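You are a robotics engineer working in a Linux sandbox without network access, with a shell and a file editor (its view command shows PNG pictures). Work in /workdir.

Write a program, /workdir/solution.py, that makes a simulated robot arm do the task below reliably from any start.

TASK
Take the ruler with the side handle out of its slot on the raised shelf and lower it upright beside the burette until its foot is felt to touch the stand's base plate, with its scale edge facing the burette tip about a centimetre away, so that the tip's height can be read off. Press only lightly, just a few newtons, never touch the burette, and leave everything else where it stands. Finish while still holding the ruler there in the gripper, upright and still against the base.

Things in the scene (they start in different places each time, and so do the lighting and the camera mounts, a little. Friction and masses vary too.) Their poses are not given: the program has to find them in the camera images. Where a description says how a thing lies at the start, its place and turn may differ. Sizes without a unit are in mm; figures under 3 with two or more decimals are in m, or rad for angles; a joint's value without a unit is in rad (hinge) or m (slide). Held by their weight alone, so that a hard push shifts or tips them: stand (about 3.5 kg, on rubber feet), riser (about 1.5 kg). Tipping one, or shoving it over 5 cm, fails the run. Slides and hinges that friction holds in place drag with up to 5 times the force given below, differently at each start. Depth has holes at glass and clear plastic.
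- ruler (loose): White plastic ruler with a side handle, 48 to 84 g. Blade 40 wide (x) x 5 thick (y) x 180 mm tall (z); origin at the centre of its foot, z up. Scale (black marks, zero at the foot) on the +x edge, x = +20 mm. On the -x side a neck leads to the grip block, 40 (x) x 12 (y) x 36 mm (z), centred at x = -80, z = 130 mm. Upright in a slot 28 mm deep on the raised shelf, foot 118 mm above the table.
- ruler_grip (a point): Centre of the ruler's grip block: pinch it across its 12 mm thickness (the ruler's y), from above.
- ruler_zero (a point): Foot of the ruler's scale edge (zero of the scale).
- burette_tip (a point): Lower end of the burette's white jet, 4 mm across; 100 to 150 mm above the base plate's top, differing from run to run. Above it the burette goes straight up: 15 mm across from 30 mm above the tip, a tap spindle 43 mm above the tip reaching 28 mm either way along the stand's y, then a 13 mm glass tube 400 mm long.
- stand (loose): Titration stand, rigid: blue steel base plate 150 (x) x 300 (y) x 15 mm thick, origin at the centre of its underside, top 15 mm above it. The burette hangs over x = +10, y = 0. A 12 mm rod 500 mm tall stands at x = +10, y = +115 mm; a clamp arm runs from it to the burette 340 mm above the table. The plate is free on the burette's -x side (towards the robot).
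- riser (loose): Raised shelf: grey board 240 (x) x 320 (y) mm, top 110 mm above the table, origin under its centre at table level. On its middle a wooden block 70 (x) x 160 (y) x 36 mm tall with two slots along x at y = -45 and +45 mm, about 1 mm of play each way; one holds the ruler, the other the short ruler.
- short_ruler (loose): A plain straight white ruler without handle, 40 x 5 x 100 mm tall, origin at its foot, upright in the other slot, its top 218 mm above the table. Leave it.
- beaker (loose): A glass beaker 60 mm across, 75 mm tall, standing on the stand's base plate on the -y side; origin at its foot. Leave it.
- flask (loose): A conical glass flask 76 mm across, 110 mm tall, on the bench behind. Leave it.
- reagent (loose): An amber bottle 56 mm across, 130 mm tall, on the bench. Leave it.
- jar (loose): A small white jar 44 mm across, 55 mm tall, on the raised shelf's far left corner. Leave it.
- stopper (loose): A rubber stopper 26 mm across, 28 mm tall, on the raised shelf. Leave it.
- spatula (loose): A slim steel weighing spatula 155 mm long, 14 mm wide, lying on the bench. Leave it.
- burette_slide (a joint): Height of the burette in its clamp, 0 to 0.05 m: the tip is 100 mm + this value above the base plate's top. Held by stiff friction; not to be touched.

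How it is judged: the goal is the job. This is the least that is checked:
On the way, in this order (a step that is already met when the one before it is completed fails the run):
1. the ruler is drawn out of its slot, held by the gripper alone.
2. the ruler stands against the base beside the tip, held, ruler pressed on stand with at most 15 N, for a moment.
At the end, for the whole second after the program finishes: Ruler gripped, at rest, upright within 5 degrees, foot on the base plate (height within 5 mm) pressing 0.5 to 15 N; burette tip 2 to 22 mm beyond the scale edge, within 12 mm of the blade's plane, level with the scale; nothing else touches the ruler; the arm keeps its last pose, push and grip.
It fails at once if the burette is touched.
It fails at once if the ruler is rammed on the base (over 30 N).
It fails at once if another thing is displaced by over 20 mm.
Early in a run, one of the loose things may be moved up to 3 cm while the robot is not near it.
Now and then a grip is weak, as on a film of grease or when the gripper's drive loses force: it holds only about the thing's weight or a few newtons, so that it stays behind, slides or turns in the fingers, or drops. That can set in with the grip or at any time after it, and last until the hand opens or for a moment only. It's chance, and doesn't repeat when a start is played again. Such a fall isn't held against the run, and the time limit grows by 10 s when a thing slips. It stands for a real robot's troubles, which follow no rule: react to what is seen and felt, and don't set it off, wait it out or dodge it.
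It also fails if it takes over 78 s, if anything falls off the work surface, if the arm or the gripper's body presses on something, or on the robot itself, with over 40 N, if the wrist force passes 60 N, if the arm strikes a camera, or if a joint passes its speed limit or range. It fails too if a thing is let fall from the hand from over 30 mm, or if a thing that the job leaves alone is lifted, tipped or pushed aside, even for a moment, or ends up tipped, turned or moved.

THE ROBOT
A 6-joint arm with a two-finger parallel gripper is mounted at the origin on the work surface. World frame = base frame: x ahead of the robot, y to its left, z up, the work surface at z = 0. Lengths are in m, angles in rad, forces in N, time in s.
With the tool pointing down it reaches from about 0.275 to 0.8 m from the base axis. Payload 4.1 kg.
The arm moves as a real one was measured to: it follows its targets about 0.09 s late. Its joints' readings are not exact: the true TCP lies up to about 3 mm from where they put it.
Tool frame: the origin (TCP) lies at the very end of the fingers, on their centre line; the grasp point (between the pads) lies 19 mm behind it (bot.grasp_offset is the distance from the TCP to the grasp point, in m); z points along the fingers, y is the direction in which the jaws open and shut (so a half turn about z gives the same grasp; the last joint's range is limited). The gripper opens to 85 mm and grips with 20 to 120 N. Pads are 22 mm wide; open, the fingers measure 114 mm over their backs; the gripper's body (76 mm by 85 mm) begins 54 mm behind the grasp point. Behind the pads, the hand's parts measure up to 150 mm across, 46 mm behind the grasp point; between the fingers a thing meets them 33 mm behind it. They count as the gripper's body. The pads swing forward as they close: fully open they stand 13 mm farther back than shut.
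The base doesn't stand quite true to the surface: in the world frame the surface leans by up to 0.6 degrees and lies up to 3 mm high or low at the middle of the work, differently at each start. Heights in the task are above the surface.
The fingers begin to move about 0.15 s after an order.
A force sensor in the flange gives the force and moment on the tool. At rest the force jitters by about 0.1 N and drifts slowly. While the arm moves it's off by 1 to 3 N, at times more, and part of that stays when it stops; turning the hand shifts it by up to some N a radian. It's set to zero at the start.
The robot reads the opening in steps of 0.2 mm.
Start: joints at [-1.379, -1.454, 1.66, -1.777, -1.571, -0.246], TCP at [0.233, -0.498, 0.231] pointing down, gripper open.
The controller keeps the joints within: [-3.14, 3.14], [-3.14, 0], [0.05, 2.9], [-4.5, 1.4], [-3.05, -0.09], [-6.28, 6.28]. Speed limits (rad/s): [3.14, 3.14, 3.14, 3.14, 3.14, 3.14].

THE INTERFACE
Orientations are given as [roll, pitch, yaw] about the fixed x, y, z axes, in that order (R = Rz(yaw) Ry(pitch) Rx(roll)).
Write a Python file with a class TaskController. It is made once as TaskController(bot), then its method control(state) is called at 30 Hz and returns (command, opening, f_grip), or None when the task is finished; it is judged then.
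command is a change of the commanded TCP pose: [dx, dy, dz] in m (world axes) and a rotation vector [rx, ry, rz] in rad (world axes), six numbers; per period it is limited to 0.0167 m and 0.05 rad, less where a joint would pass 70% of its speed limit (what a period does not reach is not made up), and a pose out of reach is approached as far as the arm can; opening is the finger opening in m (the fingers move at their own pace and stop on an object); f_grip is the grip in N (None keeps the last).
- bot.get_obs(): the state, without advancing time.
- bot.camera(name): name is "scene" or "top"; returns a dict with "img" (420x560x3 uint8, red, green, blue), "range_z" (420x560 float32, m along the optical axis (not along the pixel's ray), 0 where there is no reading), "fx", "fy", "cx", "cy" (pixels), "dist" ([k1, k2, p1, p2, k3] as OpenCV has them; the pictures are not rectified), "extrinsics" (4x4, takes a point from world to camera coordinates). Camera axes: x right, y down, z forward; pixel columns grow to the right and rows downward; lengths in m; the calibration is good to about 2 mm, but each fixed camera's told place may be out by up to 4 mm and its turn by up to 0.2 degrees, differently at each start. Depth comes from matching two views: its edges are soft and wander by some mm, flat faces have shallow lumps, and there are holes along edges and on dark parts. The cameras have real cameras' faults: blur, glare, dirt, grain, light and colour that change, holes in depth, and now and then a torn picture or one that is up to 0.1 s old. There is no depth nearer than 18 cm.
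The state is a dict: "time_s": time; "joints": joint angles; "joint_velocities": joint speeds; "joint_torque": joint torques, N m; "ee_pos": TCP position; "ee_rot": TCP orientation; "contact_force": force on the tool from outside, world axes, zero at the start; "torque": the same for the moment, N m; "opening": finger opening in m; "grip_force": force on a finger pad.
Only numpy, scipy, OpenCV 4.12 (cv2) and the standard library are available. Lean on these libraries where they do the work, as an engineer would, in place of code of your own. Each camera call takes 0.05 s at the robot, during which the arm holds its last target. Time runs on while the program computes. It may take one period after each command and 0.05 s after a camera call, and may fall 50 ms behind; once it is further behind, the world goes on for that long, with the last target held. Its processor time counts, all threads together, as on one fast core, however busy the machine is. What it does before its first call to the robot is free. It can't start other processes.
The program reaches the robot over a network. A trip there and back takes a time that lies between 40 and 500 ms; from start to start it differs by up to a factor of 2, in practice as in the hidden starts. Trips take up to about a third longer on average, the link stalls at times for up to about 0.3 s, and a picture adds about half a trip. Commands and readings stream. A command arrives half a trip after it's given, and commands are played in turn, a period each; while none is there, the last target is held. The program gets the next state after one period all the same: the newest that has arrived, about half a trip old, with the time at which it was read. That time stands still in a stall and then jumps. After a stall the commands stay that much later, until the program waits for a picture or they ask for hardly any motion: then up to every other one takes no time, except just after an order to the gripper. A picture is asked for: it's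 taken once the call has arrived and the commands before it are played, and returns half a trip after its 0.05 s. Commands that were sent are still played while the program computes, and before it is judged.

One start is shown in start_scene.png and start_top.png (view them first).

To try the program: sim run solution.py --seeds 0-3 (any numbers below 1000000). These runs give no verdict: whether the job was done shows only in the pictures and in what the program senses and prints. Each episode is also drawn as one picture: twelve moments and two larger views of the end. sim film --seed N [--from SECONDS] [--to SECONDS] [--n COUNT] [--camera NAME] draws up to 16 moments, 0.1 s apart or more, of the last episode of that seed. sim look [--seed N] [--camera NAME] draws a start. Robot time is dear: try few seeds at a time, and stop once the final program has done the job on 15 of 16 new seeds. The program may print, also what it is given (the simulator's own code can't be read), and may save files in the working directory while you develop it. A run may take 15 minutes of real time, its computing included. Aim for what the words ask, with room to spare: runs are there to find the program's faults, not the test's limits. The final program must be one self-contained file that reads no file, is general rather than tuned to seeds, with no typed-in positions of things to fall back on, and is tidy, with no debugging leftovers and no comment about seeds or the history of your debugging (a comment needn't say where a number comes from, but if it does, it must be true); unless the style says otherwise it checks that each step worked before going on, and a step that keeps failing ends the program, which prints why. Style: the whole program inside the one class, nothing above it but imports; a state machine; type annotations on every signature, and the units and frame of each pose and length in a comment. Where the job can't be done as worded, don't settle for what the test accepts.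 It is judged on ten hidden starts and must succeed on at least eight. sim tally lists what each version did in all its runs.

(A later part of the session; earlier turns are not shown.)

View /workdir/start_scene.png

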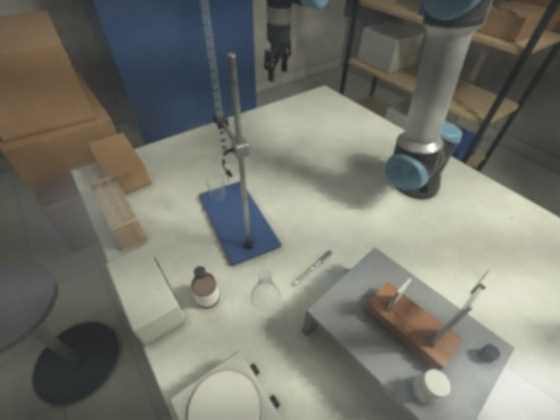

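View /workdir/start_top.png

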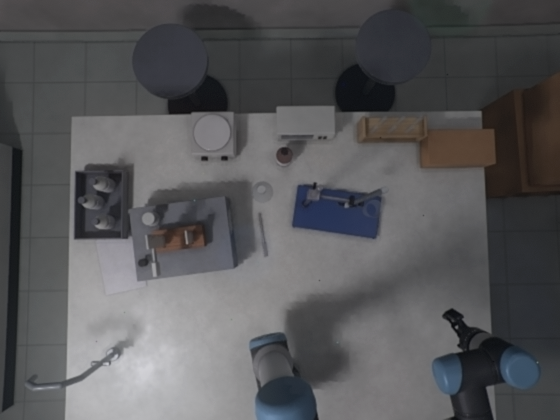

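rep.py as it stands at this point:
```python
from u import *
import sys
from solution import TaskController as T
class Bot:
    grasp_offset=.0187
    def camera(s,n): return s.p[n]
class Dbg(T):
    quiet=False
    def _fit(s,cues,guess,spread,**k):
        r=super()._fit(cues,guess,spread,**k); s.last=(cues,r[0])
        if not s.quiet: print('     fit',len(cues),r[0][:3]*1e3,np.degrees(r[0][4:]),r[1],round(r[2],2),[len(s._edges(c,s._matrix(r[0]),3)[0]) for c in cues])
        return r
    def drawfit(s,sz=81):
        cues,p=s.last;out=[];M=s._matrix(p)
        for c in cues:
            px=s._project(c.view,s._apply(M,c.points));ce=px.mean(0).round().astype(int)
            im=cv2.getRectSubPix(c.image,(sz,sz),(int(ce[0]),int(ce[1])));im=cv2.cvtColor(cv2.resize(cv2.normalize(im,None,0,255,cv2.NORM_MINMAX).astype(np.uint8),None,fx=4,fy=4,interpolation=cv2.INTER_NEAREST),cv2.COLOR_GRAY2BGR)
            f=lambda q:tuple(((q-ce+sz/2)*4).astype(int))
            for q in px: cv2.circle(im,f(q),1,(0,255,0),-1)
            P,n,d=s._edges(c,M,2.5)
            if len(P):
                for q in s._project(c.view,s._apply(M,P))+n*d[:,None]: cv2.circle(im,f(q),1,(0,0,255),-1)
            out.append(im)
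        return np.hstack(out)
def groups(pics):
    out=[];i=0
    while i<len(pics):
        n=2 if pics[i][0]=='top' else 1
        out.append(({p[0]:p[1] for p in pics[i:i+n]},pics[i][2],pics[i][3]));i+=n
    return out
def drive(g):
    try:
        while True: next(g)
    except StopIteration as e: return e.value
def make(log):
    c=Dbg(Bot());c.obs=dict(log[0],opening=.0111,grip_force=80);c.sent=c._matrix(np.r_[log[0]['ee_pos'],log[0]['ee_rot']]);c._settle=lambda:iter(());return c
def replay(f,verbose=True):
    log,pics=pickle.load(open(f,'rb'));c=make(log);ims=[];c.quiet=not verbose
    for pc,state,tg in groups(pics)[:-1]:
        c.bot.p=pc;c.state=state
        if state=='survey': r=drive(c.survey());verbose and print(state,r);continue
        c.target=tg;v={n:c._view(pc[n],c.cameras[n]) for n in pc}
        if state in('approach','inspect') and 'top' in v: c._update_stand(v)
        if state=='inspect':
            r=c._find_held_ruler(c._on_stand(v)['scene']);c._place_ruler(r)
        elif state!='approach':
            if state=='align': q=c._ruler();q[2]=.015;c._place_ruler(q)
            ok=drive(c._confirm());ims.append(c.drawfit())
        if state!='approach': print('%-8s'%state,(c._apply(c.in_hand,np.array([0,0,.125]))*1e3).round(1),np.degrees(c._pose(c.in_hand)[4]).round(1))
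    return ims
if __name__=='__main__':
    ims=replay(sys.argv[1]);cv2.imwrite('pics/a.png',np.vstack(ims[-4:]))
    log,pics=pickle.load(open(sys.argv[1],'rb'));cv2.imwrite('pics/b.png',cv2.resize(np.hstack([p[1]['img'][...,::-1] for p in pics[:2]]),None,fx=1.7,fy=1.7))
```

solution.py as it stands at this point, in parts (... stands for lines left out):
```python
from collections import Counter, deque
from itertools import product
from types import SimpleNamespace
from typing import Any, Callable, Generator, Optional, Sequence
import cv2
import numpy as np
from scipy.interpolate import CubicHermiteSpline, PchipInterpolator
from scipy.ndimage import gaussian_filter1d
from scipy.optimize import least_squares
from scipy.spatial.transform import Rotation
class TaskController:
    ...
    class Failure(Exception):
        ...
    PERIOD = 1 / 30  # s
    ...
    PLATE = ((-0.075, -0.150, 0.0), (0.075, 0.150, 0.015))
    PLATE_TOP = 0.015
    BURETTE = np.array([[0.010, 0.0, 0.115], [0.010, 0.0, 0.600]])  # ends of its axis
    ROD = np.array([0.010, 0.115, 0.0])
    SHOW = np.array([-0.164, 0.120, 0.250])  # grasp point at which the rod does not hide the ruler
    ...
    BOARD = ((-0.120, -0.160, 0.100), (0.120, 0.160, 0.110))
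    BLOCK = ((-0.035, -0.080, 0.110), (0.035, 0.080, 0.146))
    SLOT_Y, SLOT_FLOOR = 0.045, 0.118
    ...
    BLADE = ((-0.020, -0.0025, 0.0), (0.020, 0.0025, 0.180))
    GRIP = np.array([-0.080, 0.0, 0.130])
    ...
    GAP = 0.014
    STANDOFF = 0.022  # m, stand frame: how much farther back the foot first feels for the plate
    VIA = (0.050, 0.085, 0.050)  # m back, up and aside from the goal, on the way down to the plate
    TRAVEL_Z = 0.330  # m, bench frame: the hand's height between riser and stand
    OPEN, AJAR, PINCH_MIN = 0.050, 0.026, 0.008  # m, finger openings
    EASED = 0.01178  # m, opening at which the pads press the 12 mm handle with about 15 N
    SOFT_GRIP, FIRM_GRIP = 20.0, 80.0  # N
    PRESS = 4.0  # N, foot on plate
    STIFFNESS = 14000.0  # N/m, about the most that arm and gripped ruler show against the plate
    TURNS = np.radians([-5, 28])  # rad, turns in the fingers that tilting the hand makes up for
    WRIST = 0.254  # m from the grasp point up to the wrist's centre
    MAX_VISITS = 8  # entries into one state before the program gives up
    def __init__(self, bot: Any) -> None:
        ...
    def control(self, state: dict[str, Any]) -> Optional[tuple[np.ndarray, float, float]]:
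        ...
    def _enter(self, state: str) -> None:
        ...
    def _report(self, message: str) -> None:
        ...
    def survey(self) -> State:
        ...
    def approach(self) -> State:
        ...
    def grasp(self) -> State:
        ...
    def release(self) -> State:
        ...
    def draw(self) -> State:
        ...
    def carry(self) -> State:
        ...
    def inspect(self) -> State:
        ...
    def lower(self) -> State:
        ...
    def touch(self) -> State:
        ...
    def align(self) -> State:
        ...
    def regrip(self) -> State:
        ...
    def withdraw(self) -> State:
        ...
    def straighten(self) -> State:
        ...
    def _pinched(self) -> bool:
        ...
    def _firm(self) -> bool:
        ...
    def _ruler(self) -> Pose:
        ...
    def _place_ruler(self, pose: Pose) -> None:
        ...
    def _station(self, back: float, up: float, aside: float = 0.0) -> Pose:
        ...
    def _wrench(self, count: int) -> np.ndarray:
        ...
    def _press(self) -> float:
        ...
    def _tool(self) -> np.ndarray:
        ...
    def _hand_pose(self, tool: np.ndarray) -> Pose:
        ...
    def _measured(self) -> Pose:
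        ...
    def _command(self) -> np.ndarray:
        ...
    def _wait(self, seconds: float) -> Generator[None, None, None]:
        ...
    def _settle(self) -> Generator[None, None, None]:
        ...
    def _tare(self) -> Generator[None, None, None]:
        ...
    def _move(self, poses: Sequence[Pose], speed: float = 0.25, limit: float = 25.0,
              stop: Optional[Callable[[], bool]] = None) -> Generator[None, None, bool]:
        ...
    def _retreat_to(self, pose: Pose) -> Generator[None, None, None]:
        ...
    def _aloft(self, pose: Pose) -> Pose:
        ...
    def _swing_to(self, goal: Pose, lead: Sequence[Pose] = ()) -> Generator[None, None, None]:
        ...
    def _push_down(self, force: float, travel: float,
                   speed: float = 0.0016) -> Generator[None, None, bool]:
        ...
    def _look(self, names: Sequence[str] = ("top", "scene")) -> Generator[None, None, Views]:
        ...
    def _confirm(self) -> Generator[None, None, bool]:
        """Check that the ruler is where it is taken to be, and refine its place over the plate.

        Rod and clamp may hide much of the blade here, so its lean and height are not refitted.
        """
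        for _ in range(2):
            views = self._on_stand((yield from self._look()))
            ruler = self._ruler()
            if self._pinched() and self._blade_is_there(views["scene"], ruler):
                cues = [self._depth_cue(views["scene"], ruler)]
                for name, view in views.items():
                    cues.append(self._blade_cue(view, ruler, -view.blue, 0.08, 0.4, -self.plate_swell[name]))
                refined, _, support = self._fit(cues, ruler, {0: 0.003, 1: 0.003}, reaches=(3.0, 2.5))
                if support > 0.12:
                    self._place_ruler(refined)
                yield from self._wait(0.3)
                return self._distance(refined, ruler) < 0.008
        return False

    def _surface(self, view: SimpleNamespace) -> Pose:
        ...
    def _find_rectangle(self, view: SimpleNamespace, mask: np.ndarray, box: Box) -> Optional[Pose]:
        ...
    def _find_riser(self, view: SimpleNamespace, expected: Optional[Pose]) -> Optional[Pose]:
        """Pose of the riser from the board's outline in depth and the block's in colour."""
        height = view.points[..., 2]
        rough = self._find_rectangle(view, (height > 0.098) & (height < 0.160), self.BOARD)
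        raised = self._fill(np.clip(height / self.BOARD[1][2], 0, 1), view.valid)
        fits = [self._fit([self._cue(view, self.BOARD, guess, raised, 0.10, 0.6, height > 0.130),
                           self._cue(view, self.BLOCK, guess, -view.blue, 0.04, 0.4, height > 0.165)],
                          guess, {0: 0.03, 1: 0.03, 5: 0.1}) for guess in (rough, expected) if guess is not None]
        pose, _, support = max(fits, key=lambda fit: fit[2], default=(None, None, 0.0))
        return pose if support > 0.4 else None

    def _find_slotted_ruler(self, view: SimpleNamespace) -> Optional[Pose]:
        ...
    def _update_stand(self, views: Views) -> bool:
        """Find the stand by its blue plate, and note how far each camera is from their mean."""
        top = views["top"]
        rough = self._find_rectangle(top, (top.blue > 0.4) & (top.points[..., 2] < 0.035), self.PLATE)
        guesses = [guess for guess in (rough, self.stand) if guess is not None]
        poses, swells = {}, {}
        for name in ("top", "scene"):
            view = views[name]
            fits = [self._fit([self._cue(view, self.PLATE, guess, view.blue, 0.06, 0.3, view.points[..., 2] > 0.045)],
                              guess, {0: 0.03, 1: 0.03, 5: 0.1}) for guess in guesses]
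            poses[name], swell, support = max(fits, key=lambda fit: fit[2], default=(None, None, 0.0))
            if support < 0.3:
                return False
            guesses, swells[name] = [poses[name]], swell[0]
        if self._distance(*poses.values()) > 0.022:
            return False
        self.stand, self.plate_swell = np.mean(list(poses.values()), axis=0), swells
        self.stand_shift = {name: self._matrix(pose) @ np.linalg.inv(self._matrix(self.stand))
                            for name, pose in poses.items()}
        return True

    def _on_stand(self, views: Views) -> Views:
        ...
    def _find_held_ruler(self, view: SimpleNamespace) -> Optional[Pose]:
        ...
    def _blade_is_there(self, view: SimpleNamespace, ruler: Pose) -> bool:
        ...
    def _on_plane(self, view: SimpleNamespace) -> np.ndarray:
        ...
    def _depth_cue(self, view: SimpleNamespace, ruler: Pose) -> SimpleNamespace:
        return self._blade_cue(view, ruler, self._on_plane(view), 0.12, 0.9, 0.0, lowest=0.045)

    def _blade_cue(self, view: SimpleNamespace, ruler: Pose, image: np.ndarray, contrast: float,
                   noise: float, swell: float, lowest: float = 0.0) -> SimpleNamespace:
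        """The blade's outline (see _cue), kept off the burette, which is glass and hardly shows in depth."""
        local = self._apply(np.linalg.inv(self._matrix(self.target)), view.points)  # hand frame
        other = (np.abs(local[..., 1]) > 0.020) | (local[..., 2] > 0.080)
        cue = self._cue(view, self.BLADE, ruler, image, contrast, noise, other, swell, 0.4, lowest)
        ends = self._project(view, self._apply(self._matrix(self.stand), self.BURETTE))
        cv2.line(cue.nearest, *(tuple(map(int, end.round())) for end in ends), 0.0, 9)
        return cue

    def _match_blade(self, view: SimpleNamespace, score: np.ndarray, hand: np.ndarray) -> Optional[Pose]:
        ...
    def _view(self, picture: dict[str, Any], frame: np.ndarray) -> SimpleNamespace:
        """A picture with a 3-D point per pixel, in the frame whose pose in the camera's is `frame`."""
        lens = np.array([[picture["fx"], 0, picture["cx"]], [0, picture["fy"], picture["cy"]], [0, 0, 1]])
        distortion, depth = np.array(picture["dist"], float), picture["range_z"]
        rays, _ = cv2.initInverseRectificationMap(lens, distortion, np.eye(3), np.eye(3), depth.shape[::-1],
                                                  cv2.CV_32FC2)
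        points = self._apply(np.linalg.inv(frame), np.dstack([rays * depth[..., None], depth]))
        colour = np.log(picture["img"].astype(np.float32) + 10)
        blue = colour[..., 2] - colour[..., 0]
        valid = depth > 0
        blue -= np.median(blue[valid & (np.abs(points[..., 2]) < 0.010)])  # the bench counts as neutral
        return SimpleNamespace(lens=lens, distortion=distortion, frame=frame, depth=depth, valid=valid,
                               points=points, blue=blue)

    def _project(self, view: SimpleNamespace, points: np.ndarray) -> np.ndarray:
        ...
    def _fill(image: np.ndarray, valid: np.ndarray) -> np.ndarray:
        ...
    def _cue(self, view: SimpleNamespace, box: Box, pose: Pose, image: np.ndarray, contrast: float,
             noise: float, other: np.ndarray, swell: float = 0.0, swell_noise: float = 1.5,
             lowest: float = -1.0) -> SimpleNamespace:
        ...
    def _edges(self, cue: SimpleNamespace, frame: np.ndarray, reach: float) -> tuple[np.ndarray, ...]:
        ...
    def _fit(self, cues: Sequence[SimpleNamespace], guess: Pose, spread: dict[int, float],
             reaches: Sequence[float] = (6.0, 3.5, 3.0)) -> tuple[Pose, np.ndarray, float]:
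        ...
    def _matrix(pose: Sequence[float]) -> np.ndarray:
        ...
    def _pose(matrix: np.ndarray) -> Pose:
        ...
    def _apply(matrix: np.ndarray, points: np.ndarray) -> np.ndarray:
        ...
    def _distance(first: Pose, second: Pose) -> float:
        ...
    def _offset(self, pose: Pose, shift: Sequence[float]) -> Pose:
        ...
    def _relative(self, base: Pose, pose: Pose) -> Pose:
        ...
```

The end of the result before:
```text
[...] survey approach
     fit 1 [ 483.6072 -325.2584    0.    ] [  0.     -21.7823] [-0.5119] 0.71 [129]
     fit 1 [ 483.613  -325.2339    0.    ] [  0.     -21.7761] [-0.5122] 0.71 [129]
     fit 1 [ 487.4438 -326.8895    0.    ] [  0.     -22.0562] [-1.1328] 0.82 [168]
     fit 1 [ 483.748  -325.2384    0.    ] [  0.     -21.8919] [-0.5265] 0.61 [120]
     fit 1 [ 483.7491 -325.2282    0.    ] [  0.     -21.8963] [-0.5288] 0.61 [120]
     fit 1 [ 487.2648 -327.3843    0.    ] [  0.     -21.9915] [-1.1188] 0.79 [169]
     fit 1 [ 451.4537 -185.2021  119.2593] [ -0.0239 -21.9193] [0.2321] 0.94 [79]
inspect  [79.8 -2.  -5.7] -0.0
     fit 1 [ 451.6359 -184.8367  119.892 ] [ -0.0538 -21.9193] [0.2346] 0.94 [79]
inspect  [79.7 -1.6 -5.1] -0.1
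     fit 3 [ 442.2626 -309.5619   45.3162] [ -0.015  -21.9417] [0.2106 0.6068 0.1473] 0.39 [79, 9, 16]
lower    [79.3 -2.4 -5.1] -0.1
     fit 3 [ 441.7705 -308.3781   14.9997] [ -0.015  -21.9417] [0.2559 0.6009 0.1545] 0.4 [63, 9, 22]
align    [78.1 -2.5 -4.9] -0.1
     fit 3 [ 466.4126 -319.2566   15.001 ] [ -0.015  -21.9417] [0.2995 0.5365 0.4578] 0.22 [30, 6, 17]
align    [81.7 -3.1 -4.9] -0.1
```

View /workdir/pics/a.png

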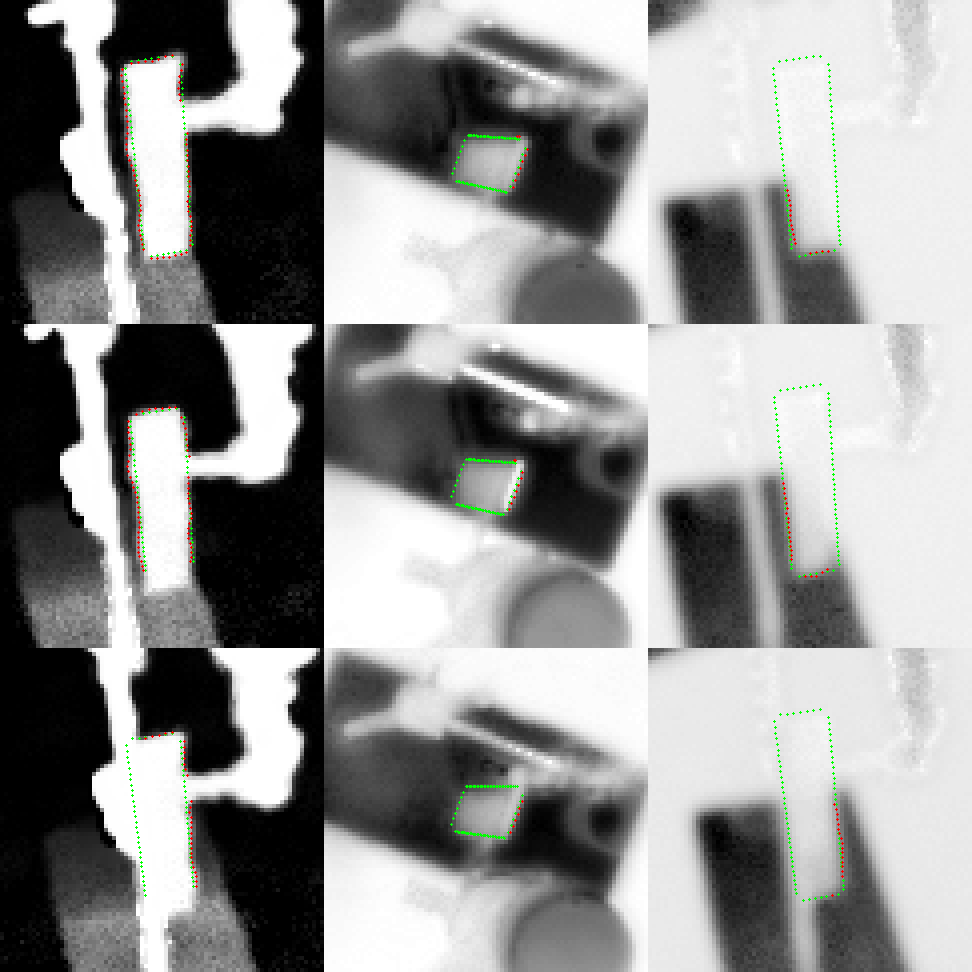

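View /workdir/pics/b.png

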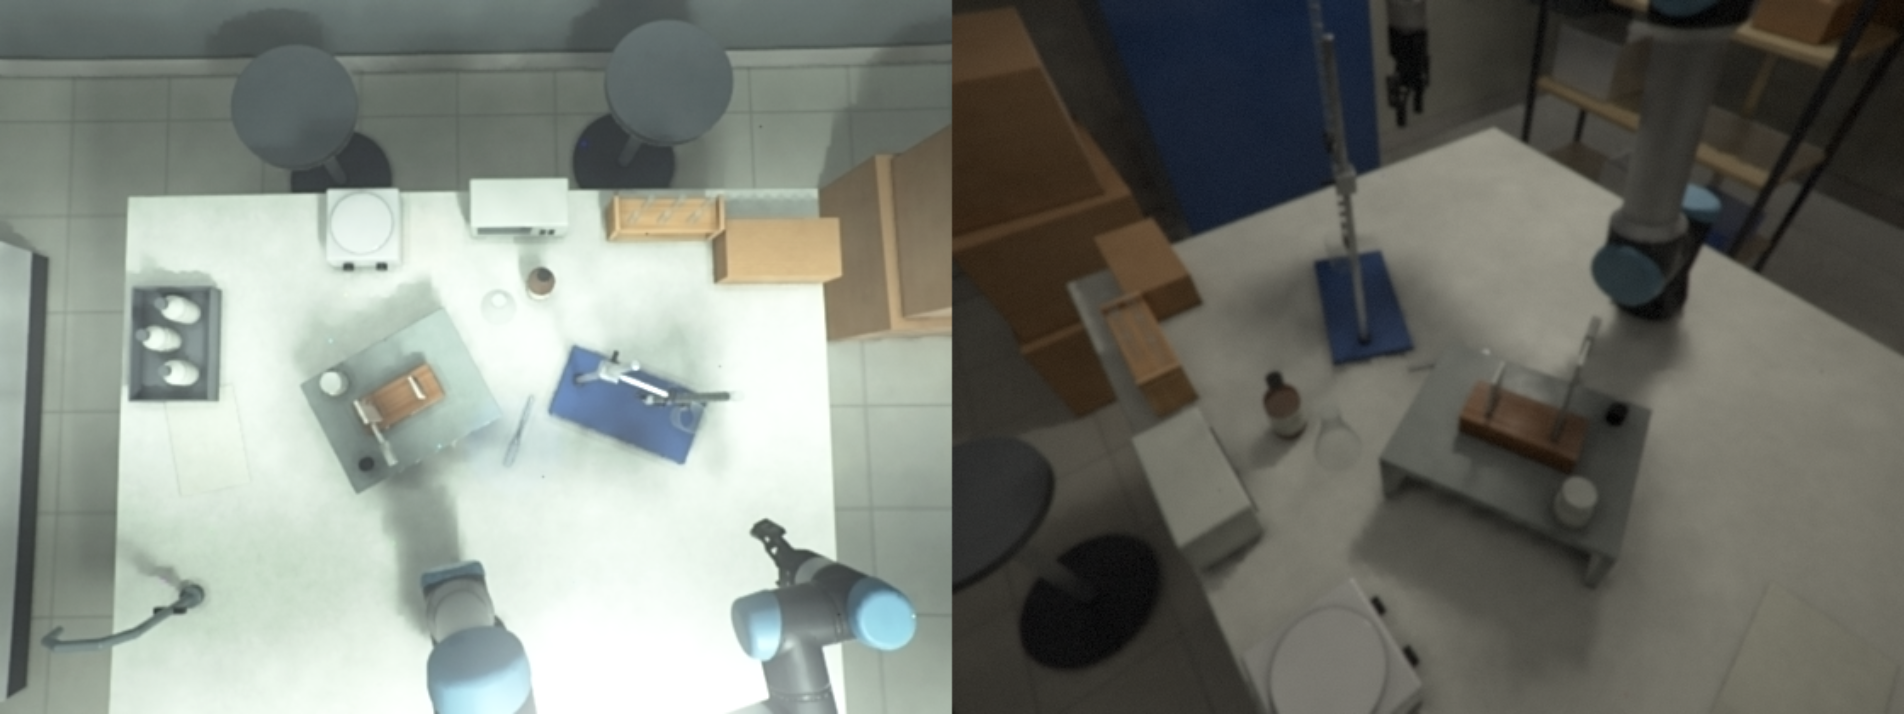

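```bash
cd /workdir; cat > t.py <<'E'
from rep import *
import glob
for f in sorted(glob.glob('d/r*.pkl')):
    log,pics=pickle.load(open(f,'rb'))
    if not pics: continue
    c=make(log);c.quiet=True;g=groups(pics);c.bot.p=g[0][0];drive(c.survey())
    out=[]
    for n in('top','scene'):
        v=c._view(g[0][0][n],c.cameras[n]);m=(v.blue>.25)&v.valid&(abs(v.points[...,2]-.015)<.012)&(v.points[...,0]>.35)&(v.points[...,1]<0)
        P=v.points[v.valid]
        cnt=[int(np.all(abs(c._apply(np.linalg.inv(c._matrix(c._offset(c.riser,(0,y,.118)))),P)-c.GRIP)<[.03,.02,.025],1).sum()) for y in(-.045,.045)]
        out+=[n,np.percentile(v.blue[m],[10,50]).round(2),cnt]
        if n=='top':
            out+=[c._find_rectangle(v,(v.blue>.4)&(v.points[...,2]<.035),c.PLATE) is not None]
            if '516941' in f: cv2.imwrite('pics/a.png',cv2.resize(np.hstack([np.clip(v.blue*255,0,255),np.clip(v.points[...,2]*700,0,255)*v.valid]).astype(np.uint8),None,fx=1.7,fy=1.7))
    print(f,c.riser[[0,1,5]].round(2),*out)
E
python3 t.py
```

View /workdir/pics/a.png

```text
d/r11032847.pkl [0.53 0.28 0.45] top [0.53 0.77] [58, 0] True scene [0.46 0.67] [119, 0]
d/r11961850.pkl [0.48 0.24 0.29] top [0.5 0.8] [61, 0] True scene [0.28 0.36] [82, 0]
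d/r13213526.pkl [0.48 0.28 0.68] top [0.49 0.72] [0, 78] True scene [0.49 0.7 ] [0, 236]
d/r14055165.pkl [ 0.58  0.21 -0.23] top [0.37 0.52] [0, 73] True scene [0.46 0.71] [0, 264]
d/r14709714.pkl [0.48 0.24 0.29] top [0.5 0.8] [61, 0] True scene [0.28 0.36] [82, 0]
d/r26355803.pkl [0.51 0.22 0.46] top [0.45 0.68] [64, 0] True scene [0.42 0.59] [62, 0]
d/r26355830.pkl [0.55 0.2  0.01] top [0.42 0.56] [52, 0] True scene [0.44 0.66] [176, 0]
d/r26355861.pkl [ 0.58  0.18 -0.22] top [0.55 0.76] [48, 0] True scene [0.45 0.62] [249, 0]
d/r26546978.pkl [0.55 0.2  0.01] top [0.42 0.56] [52, 0] True scene [0.44 0.66] [176, 0]
d/r26547007.pkl [0.51 0.22 0.46] top [0.45 0.68] [64, 0] True scene [0.42 0.59] [62, 0]
d/r2966739.pkl [0.57 0.25 0.18] top [0.54 0.8 ] [0, 78] True scene [0.48 0.78] [0, 120]
d/r3233202.pkl [0.5  0.21 0.29] top [0.39 0.55] [69, 0] True scene [0.36 0.52] [107, 0]
d/r3444455.pkl [0.5  0.21 0.29] top [0.39 0.55] [69, 0] True scene [0.36 0.52] [107, 0]
  0.0 s survey: the ruler or the stand is not seen
d/r516941.pkl [0.5  0.13 0.5 ] top [0.33 0.4 ] [0, 47] False scene [0.4  0.57] [0, 60]
d/r7069048.pkl [0.5  0.21 0.29] top [0.39 0.55] [69, 0] True scene [0.36 0.52] [107, 0]
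d/r7681213.pkl [0.48 0.24 0.29] top [0.5 0.8] [61, 0] True scene [0.28 0.36] [82, 0]
d/r7686717.pkl [0.5  0.21 0.29] top [0.39 0.55] [69, 0] True scene [0.36 0.52] [107, 0]
```

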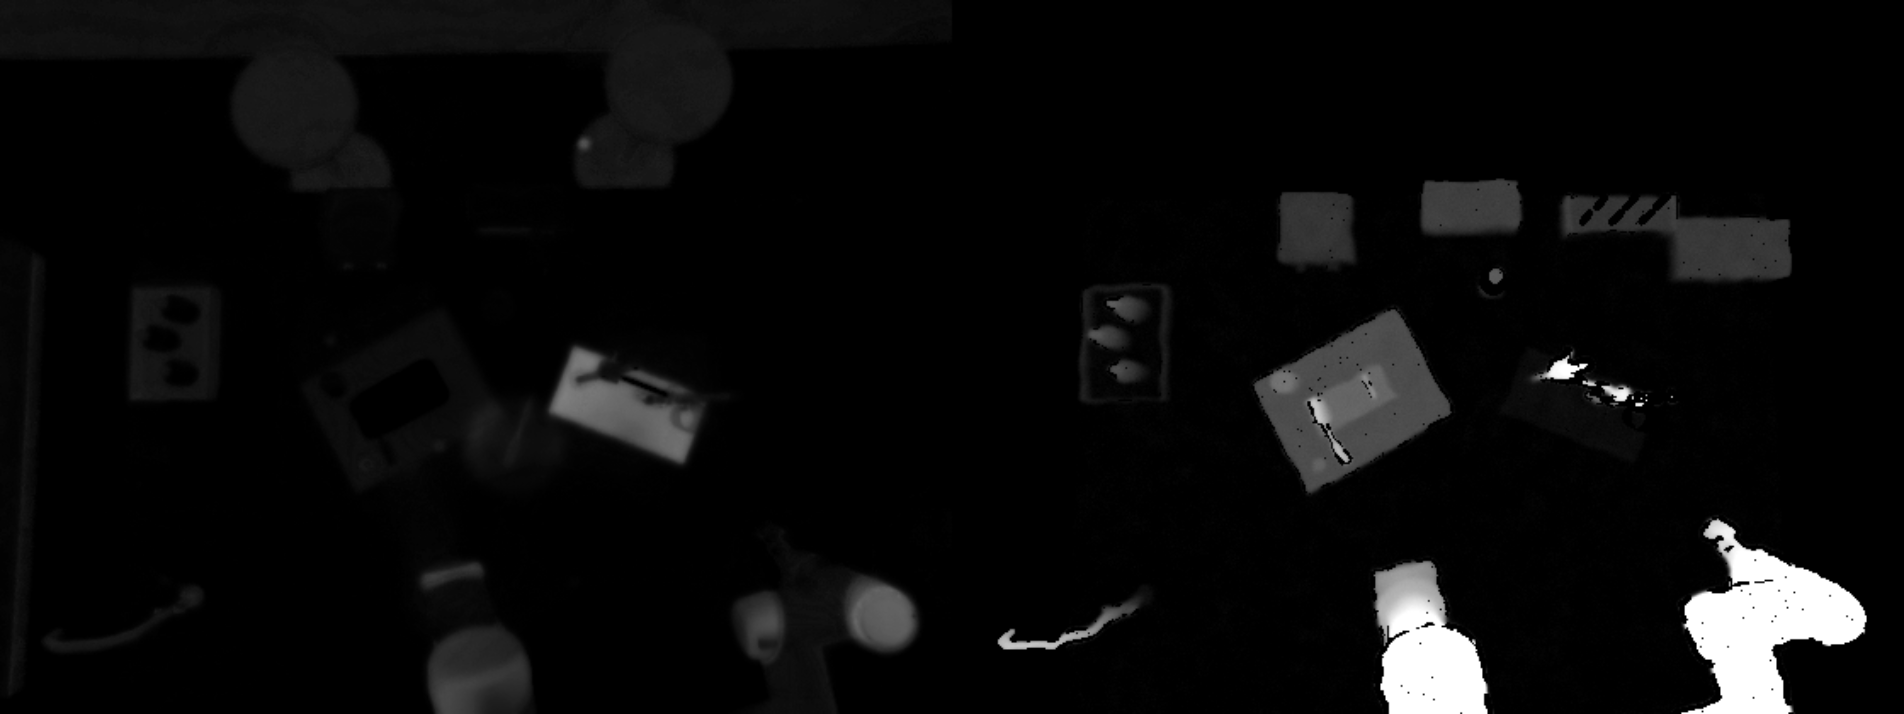

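```bash
cd /workdir; python3 - <<'E'
s=open('solution.py').read()
def rep(a,b):
    global s
    assert s.count(a)==1,a;s=s.replace(a,b)
rep('''        blue -= np.median(blue[valid & (np.abs(points[..., 2]) < 0.010)])  # the bench counts as neutral
''','''        bench, plate = np.percentile(blue[valid & (np.abs(points[..., 2]) < 0.030)], [50, 99])
        blue = (blue - bench) / max(plate - bench, 0.15)  # about 0 on the bench and 1 on the plate
''')
rep('''        top = views["top"]
        rough = self._find_rectangle(top, (top.blue > 0.4) & (top.points[..., 2] < 0.035), self.PLATE)
        guesses = [guess for guess in (rough, self.stand) if guess is not None]
''','''        rough = [self._find_rectangle(view, (view.blue > 0.45) & (np.abs(view.points[..., 2]) < 0.035), self.PLATE)
                 for view in views.values()]
        guesses = [guess for guess in (*rough, self.stand) if guess is not None]
''')
rep("view.blue, 0.06, 0.3,","view.blue, 0.07, 0.3,")
rep("-view.blue, 0.04, 0.4,","-view.blue, 0.06, 0.4,")
rep('''                if support > 0.12:
                    self._place_ruler(refined)
''','''                trust = min(1.0, (support / 0.45) ** 2)  # a partly hidden outline gives a biased fit
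                self._place_ruler(ruler + trust * (refined - ruler))
''')
rep("-view.blue, 0.08, 0.4, -self.plate_swell[name]))","-view.blue, 0.08, 0.4, -0.7 * self.plate_swell[name], 0.8))")
rep("0.12, 0.9, 0.0, lowest=0.045)","0.12, 0.9, 0.0, 0.4, lowest=0.045)")
rep("noise: float, swell: float, lowest: float = 0.0)","noise: float, swell: float, swell_noise: float, lowest: float = 0.0)")
rep("other, swell, 0.4, lowest)","other, swell, swell_noise, lowest)")
open('solution.py','w').write(s)
E
cat > t.py <<'E'
from rep import *
for f in('516941','7681213','26547007','26546978','2966739','7069048'):
    print(f)
    try: replay(f'd/r{f}.pkl',False)
    except Exception as e: print('ERR',e)
E
sed -i "s/ok=drive(c._confirm());ims.append(c.drawfit())/ok=drive(c._confirm());ims.append(c.drawfit());print(ok,[len(c._edges(q,c._matrix(c.last[1]),2.5)[0]) for q in c.last[0]],end=' ')/" rep.py
python3 t.py
```

```text
516941
inspect  [79.7 -2.1 -5.7] -0.0
inspect  [79.7 -1.7 -5.1] -0.1
True [78, 55, 21] lower    [78.8 -3.2 -5.1] -0.1
True [63, 56, 27] align    [78.5 -4.  -4.9] -0.1
True [30, 57, 23] align    [78.2 -5.  -4.9] -0.1
7681213
inspect  [ 33.2  -3.9 -85.3] 58.1
inspect  [ 31.7  -3.9 -85.7] 58.0
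inspect  [79.8 -2.2 -5. ] -0.7
inspect  [79.7 -2.8 -5.1] -0.7
True [31, 55, 0] lower    [78.8 -3.1 -5.1] -0.7
True [30, 67, 0] align    [78.8 -2.4 -4.3] -0.7
26547007
inspect  [78.4  0.7 -3.9] -0.2
inspect  [78.1  0.9 -4.4] -0.8
True [60, 53, 22] lower    [75.1 -0.9 -4.5] -0.8
True [32, 49, 6] align    [75.7 -2.  -5.1] -0.8
26546978
inspect  [78.8  1.6 -8. ] 1.1
inspect  [79.2  1.3 -8.3] 1.8
True [70, 54, 10] lower    [78.7  1.8 -8.3] 1.8
True [55, 65, 19] align    [79.2  1.9 -5.9] 1.8
2966739
inspect  [79.9 -0.5 -2.9] 0.9
inspect  [79.2 -1.2 -4.2] 0.2
True [38, 60, 16] lower    [80.  -0.7 -4.2] 0.2
True [34, 66, 21] regrip   [80.7 -1.1 -4.2] 0.2
inspect  [79.9 -0.9 -4.5] 0.3
inspect  [79.3 -1.2 -5.3] 0.7
True [39, 59, 15] lower    [81.1 -1.2 -5.3] 0.7
True [34, 64, 21] align    [81.7 -1.3 -4. ] 0.7
7069048
inspect  [ 39.7  -1.6 -66.5] 53.0
inspect  [ 39.9  -1.1 -67.4] 53.8
inspect  [86.3  0.8 -4.5] -0.2
inspect  [86.2  0.7 -3.8] -0.4
True [38, 55, 4] lower    [85.7 -0.7 -3.8] -0.4
True [30, 49, 4] align    [85.8 -1.4 -4.7] -0.4
```

```bash
cd /workdir; cat > ov.py <<'E'
from rep import *
rows=[[],[],[]]
for f in sys.argv[1:]:
    log,pics=pickle.load(open(f'd/r{f}.pkl','rb'));c=make(log);c.quiet=True;G=groups(pics)
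    for pc,state,tg in G:
        c.bot.p=pc
        if state=='survey': drive(c.survey())
    pc,_,tg=[g for g in G if g[1]=='align' and 'top' in g[0]][-1]
    v=c._on_stand({n:c._view(pc[n],c.cameras[n]) for n in pc});S=c._matrix(c.stand)
    for n,r,ov in(('scene',rows[0],0),('scene',rows[1],1),('top',rows[2],1)):
        ce=c._project(v[n],c._apply(S,np.array([-.005,0,.12]))).round().astype(int);z=6;sz=67
        im=cv2.getRectSubPix(pc[n]['img'][...,::-1].copy(),(sz,sz),(int(ce[0]),int(ce[1])));im=cv2.resize(cv2.normalize(im,None,0,255,cv2.NORM_MINMAX),None,fx=z,fy=z,interpolation=cv2.INTER_CUBIC)
        for P,col in(([[.01,0,h] for h in np.arange(.115,.4,.015)],(0,0,255)),([[x,0,h] for x in(-.004,-.044) for h in np.arange(.015,.196,.015)],(0,255,0))):
            for q in c._project(v[n],c._apply(S,np.array(P))):
                if ov: cv2.circle(im,tuple(((q-ce+sz/2)*z).astype(int)),1,col,-1)
        r.append(im)
cv2.imwrite('pics/a.png',np.vstack([np.hstack(r) for r in rows]))
E
python3 ov.py 2966739 13213526 7069048 516941 26546978; cat solution.py | sed -n 1,330p
```

View /workdir/pics/a.png

```text
from collections import Counter, deque
from itertools import product
from types import SimpleNamespace
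from typing import Any, Callable, Generator, Optional, Sequence

import cv2
import numpy as np
from scipy.interpolate import CubicHermiteSpline, PchipInterpolator
from scipy.ndimage import gaussian_filter1d
from scipy.optimize import least_squares
from scipy.spatial.transform import Rotation


class TaskController:
    """Stands the handled ruler on the titration stand's plate, beside the burette tip.

    Units are m, rad, N, N m and s unless a comment says otherwise (px = image pixels).
    A pose is [x, y, z, roll, pitch, yaw]. Poses and points are in the bench frame unless
    a comment names another one. Frames, all with z up:
      bench                the world frame, levelled so that the work surface is z = 0
      hand                 origin at the grasp point, y across the jaws, x towards the blade
      ruler, stand, riser  as in the task description

    Each state is a generator that yields once per control period and returns the next state:
      survey -> approach -> grasp -> draw -> carry -> inspect -> lower -> touch <-> align -> done
    A slip at the stand leads to withdraw (by way of regrip if the foot is on the plate), a ruler
    that has swung in the fingers to straighten, and one that has left them back to approach.
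    """

    Pose = np.ndarray
    Box = tuple[tuple[float, float, float], tuple[float, float, float]]  # low and high corner, m
    Views = dict[str, SimpleNamespace]  # by camera name
    State = Generator[None, None, str]

    class Failure(Exception):
        """The job cannot go on; the message says why."""

    PERIOD = 1 / 30  # s

    # Stand frame, m
    PLATE = ((-0.075, -0.150, 0.0), (0.075, 0.150, 0.015))
    PLATE_TOP = 0.015
    BURETTE = np.array([[0.010, 0.0, 0.115], [0.010, 0.0, 0.600]])  # ends of its axis
    ROD = np.array([0.010, 0.115, 0.0])
    SHOW = np.array([-0.164, 0.120, 0.250])  # grasp point at which the rod does not hide the ruler
    # Riser frame, m
    BOARD = ((-0.120, -0.160, 0.100), (0.120, 0.160, 0.110))
    BLOCK = ((-0.035, -0.080, 0.110), (0.035, 0.080, 0.146))
    SLOT_Y, SLOT_FLOOR = 0.045, 0.118
    # Ruler frame, m
    BLADE = ((-0.020, -0.0025, 0.0), (0.020, 0.0025, 0.180))
    GRIP = np.array([-0.080, 0.0, 0.130])

    # Burette axis to scale edge, m: about 1 cm of air beside the jet, clear of the 15 mm tube
    GAP = 0.014
    STANDOFF = 0.022  # m, stand frame: how much farther back the foot first feels for the plate
    VIA = (0.050, 0.085, 0.050)  # m back, up and aside from the goal, on the way down to the plate
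    TRAVEL_Z = 0.330  # m, bench frame: the hand's height between riser and stand
    OPEN, AJAR, PINCH_MIN = 0.050, 0.026, 0.008  # m, finger openings
    EASED = 0.01178  # m, opening at which the pads press the 12 mm handle with about 15 N
    SOFT_GRIP, FIRM_GRIP = 20.0, 80.0  # N
    PRESS = 4.0  # N, foot on plate
    STIFFNESS = 14000.0  # N/m, about the most that arm and gripped ruler show against the plate
    TURNS = np.radians([-5, 28])  # rad, turns in the fingers that tilting the hand makes up for
    WRIST = 0.254  # m from the grasp point up to the wrist's centre
    MAX_VISITS = 8  # entries into one state before the program gives up

    def __init__(self, bot: Any) -> None:
        self.bot = bot
        self.obs: dict[str, Any] = {}
        self.wrenches: deque[np.ndarray] = deque(maxlen=10)  # latest [N, N m], world axes
        self.bench = np.eye(4)  # bench frame in the world frame
        self.cameras: dict[str, np.ndarray] = {}  # bench frame in each camera's frame
        self.sent: Optional[np.ndarray] = None  # commanded tool frame in the world frame
        self.target: Optional[np.ndarray] = None  # wanted pose of the hand
        self.opening, self.grip = self.OPEN, self.SOFT_GRIP
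        self.stand: Optional[np.ndarray] = None  # pose of the stand
        self.stand_shift: dict[str, np.ndarray] = {}  # bench frame as each camera has it near the stand
        self.plate_swell: dict[str, float] = {}  # px by which each camera's blur widens blue
        self.riser = np.zeros(6)  # pose of the riser
        self.riser_shift = np.zeros(6)  # both cameras' mean riser pose less the scene camera's
        self.rest = np.zeros(6)  # pose of the ruler where it stands to be grasped
        self.in_hand = np.eye(4)  # ruler frame in the hand frame
        self.height_doubt = 0.0  # m, how far the foot may be from its reckoned height
        self.on_plate = False  # whether the ruler was last set down on the plate, not the riser
        self.faltered = False  # whether the grip force has dipped since the ruler was inspected
        self.free_force = 0.0  # N, world z reading with the foot clear of any surface
        self.states = {step.__name__: step for step in (
            self.survey, self.approach, self.grasp, self.release, self.draw, self.carry, self.inspect,
            self.lower, self.touch, self.align, self.regrip, self.withdraw, self.straighten)}
        self.visits: Counter[str] = Counter()
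        self.state = "survey"
        self.running = self.survey()

    def control(self, state: dict[str, Any]) -> Optional[tuple[np.ndarray, float, float]]:
        self.obs = state
        self.wrenches.append(np.r_[state["contact_force"], state["torque"]])
        self.faltered |= not self._firm()
        if self.sent is None:
            self.sent = self._matrix(np.r_[state["ee_pos"], state["ee_rot"]])
        try:
            while self.state != "done":
                try:
                    next(self.running)
                    return self._command(), self.opening, self.grip
                except StopIteration as finished:
                    self._enter(finished.value)
        except self.Failure as failure:
            print(f"Giving up in state '{self.state}': {failure}")
        return None

    def _enter(self, state: str) -> None:
        self.visits[state] += 1
        if self.visits[state] > self.MAX_VISITS:
            raise self.Failure(f"'{state}' was tried {self.MAX_VISITS} times without success")
        self.state = state
        if state != "done":
            self.running = self.states[state]()

    def _report(self, message: str) -> None:
        print(f"{self.obs['time_s']:5.1f} s {self.state}: {message}")

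    # ------------------------------------------------------------------ states

    def survey(self) -> State:
        """Level both cameras on the work surface, then find the stand and the riser."""
        yield
        pictures = {name: self.bot.camera(name) for name in ("top", "scene")}
        surfaces = []
        for name, picture in pictures.items():
            told = np.array(picture["extrinsics"], float)
            surfaces.append(self._surface(self._view(picture, told)))
            self.cameras[name] = told @ self._matrix(surfaces[-1])
        self.bench = self._matrix(np.mean(surfaces, axis=0))
        self.target = self._hand_pose(self.sent)
        views = {name: self._view(pictures[name], self.cameras[name]) for name in pictures}
        top = self._find_riser(views["top"], None)
        scene = self._find_riser(views["scene"], top)
        if top is None or scene is None or self._distance(top, scene) > 0.022:
            self._report("the cameras do not agree on the riser")
            return "survey"
        self.riser, self.riser_shift = (top + scene) / 2, (top - scene) / 2
        rest = self._find_slotted_ruler(views["top"])
        if rest is None or not self._update_stand(views):
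            self._report("the ruler or the stand is not seen")
            return "survey"
        self.rest = rest
        return "approach"

    def approach(self) -> State:
        """Hover over the handle, look again in case things were moved, and straddle it."""
        self.on_plate = False
        self.opening, self.grip = self.OPEN, self.SOFT_GRIP
        yield from self._swing_to(self._aloft(self._offset(self.rest, self.GRIP)))
        for _ in range(3):
            views = yield from self._look()
            riser = self._find_riser(views["scene"], self.riser - self.riser_shift)
            if riser is not None:
                self.riser = riser + self.riser_shift
                rest = self._find_slotted_ruler(views["scene"])
                if rest is not None:
                    break
        else:
            raise self.Failure("the ruler is neither in the fingers nor seen in a slot")
        self._update_stand(views)
        self.rest = rest
        handle = self._offset(rest, self.GRIP)
        if not (yield from self._move([self._aloft(handle), handle], limit=10.0)):
            self._report("the fingers met something on the way down")
            return "approach"
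        return "grasp"

    def grasp(self) -> State:
        """Pinch softly, give way sideways until the ruler stands free, then grip and test."""
        yield from self._settle()
        yield from self._wait(0.2)
        unloaded = self._wrench(8)
        self.free_force = unloaded[2]
        self.opening, self.grip = 0.0, self.SOFT_GRIP
        for _ in range(45):
            yield
            if self.obs["opening"] < 0.014:
                break
        yield from self._wait(0.1)
        axes = self._matrix(self.target)
        calm = 0
        for _ in range(90):
            moment = (self._wrench(2) - unloaded)[3:] @ axes[:3, 0]  # N m about the hand's x
            calm = calm + 1 if abs(moment) < 0.12 else 0
            if calm >= 5:
                break
            self.target[:3] += axes[:3, 1] * np.clip(0.003 * moment, -0.004, 0.004) * self.PERIOD
            yield
        if not self._pinched():
            self._report("the fingers closed on nothing")
            return "approach"
        self.grip = self.FIRM_GRIP
        seat = self.target.copy()
        holds = yield from self._push_down(6.0, 0.003)
        yield from self._move([seat])
        yield from self._settle()
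        if not (holds and self._firm()):
            self._report("the grip is weak")
            return "release"
        return "withdraw" if self.on_plate else "draw"

    def release(self) -> State:
        """Let go of the standing ruler, to take a new grip."""
        self.opening = self.AJAR
        yield from self._wait(0.5)
        return "grasp"

    def draw(self) -> State:
        """Lift the ruler straight up; while its foot is still guided, a failing grip sets it back."""
        seat = self.target.copy()
        if (yield from self._move([self._offset(seat, (0, 0, 0.034))], speed=0.03, limit=14.0,
                                  stop=lambda: not self._firm() and self._measured()[2] < seat[2] + 0.012)):
            return "carry"
        self._report("the ruler is stuck, or the grip has failed")
        yield from self._move([seat], speed=0.03)
        return "release"

    def carry(self) -> State:
        """Back out over the riser and bring the ruler to the stand, well above the plate."""
        back = -0.160 - self._relative(self.riser, self.target)[0]  # m along the riser's x
        lead = [self._aloft(self._offset(self.target, (back, 0, 0)))]
        yield from self._swing_to(self._offset(self.stand, self.SHOW), lead)
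        return "inspect"

    def inspect(self) -> State:
        """Measure how the ruler sits in the fingers, twice over, before it comes near the burette."""
        seen: list[np.ndarray] = []  # ruler poses in the hand frame
        self.faltered = False
        for _ in range(5):
            views = yield from self._look(("scene",) if seen else ("top", "scene"))
            if not self._pinched():
                self._report("the ruler has left the fingers")
                return "approach"
            if not seen and not self._update_stand(views):
                continue
            ruler = self._find_held_ruler(self._on_stand(views)["scene"])
            if ruler is not None:
                seen.append(self._relative(self.target, ruler))
            if len(seen) > 1 and self._distance(*seen[-2:]) < 0.006 and abs(seen[-1][4] - seen[-2][4]) < 0.04:
                break
        else:
            raise self.Failure("the stand and the held ruler cannot be made out")
        held = np.mean(seen[-2:], axis=0)
        self.in_hand, self.height_doubt = self._matrix(held), 0.007
        slide = np.abs(np.linalg.inv(self.in_hand)[:3, 3] - self.GRIP)[::2].max()  # m, ruler's x or z
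        self._report(f"turned {np.degrees(held[4]):.1f} deg in the fingers, {slide * 1e3:.0f} mm off centre")
        wrist = self._offset(self._station(*self.VIA), (0, 0, self.WRIST))  # with the hand tilted to suit
        in_reach = held[4] < np.radians(10) or np.hypot(*wrist[:2]) > 0.285
        usable = self.TURNS[0] < held[4] < self.TURNS[1] and in_reach and slide < 0.018
        return "lower" if usable and self._firm() else "straighten"

    def lower(self) -> State:
        """Bring the foot just above the plate, still some way back from the burette."""
        if self.faltered:
            return "inspect"
        path = [self._station(*self.VIA), self._station(self.STANDOFF, 0.030)]
        if ((yield from self._move(path, speed=0.15, limit=10.0, stop=lambda: self.faltered))
                and (yield from self._confirm())
                and (yield from self._move([self._station(self.STANDOFF, 0.005)], speed=0.025, limit=5.0,
                                           stop=lambda: self.faltered))):
            yield from self._tare()
            return "touch"
        self._report("the ruler has slipped")
        return "withdraw"

    def touch(self) -> State:
        """Creep down until the plate is felt, and settle on a light press."""
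        travel = self._ruler()[2] - self.PLATE_TOP + self.height_doubt + 0.001  # m
        felt = yield from self._push_down(1.5, travel)
        for _ in range(5):
            yield from self._wait(0.4)
            yield from self._settle()
            if not (felt and self._firm()):
                break
            error = self._press() - self.PRESS
            if abs(error) < 1.2:
                return "align"
            self.target[2] += error / self.STIFFNESS
        self._report("the grip does not bear the press")
        return "regrip"

    def align(self) -> State:
        """With the foot on the plate, finish if the ruler stands right, or else shift it."""
        miss = self._ruler()[2] - self.PLATE_TOP  # m, how much too early the plate was felt
        if abs(miss) > self.height_doubt:
            self._report(f"the plate was felt {miss * 1e3:.0f} mm off, so the ruler has slipped")
            return "withdraw"
        self._place_ruler(self._ruler() - [0, 0, miss, 0, 0, 0])
        self.height_doubt = 0.002
        if not (yield from self._confirm()):
            self._report("the ruler has slipped")
            return "withdraw"
        if not self._firm():
            return "regrip"
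        ruler = self._relative(self.stand, self._ruler())  # stand frame
        gap = self.BURETTE[0, 0] - ruler[0] - self.BLADE[1][0]  # m
        self._report(f"gap {gap * 1e3:.1f} mm, aside {ruler[1] * 1e3:.1f} mm, press {self._press():.1f} N")
        if abs(gap - self.GAP) < 0.003 and abs(ruler[1]) < 0.005:
            return "done" if abs(self._press() - self.PRESS) < 2.0 else "touch"
        path = [self.target + [0, 0, 0.003, 0, 0, 0], self._station(0.0, 0.003)]
        if not (yield from self._move(path, speed=0.018, limit=12.0, stop=lambda: not self._firm())):
            self._report("the grip has faltered, or the foot caught on something")
            return "withdraw" if self._firm() else "regrip"
        yield from self._tare()
        return "touch"

    def regrip(self) -> State:
        """Give up a weak grip if the ruler stands on the plate, and go back to the handle's height."""
        ruler = self._ruler()
        miss = np.array([0, 0, ruler[2] - self.PLATE_TOP, 0, 0, 0])  # how far it has slid in the fingers
        self._place_ruler(ruler - miss)
        if not (yield from self._confirm()):
            return "withdraw"
        self.on_plate, self.opening = True, self.AJAR
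        yield from self._wait(0.3)
        yield from self._move([self.target - miss])
        return "grasp"

    def withdraw(self) -> State:
        """Leave the burette, away and then up, to inspect the ruler anew."""
        away = self.target + np.r_[self._matrix(self.stand)[:3, :3] @ [-0.020, 0, 0.004], 0, 0, 0]
        above = self._offset(self.stand, self.SHOW * [1, 0.3, 1])
        if not (yield from self._move([away, above, self._offset(self.stand, self.SHOW)], speed=0.15)):
            raise self.Failure("the ruler is caught on the stand")
        return "inspect"
```

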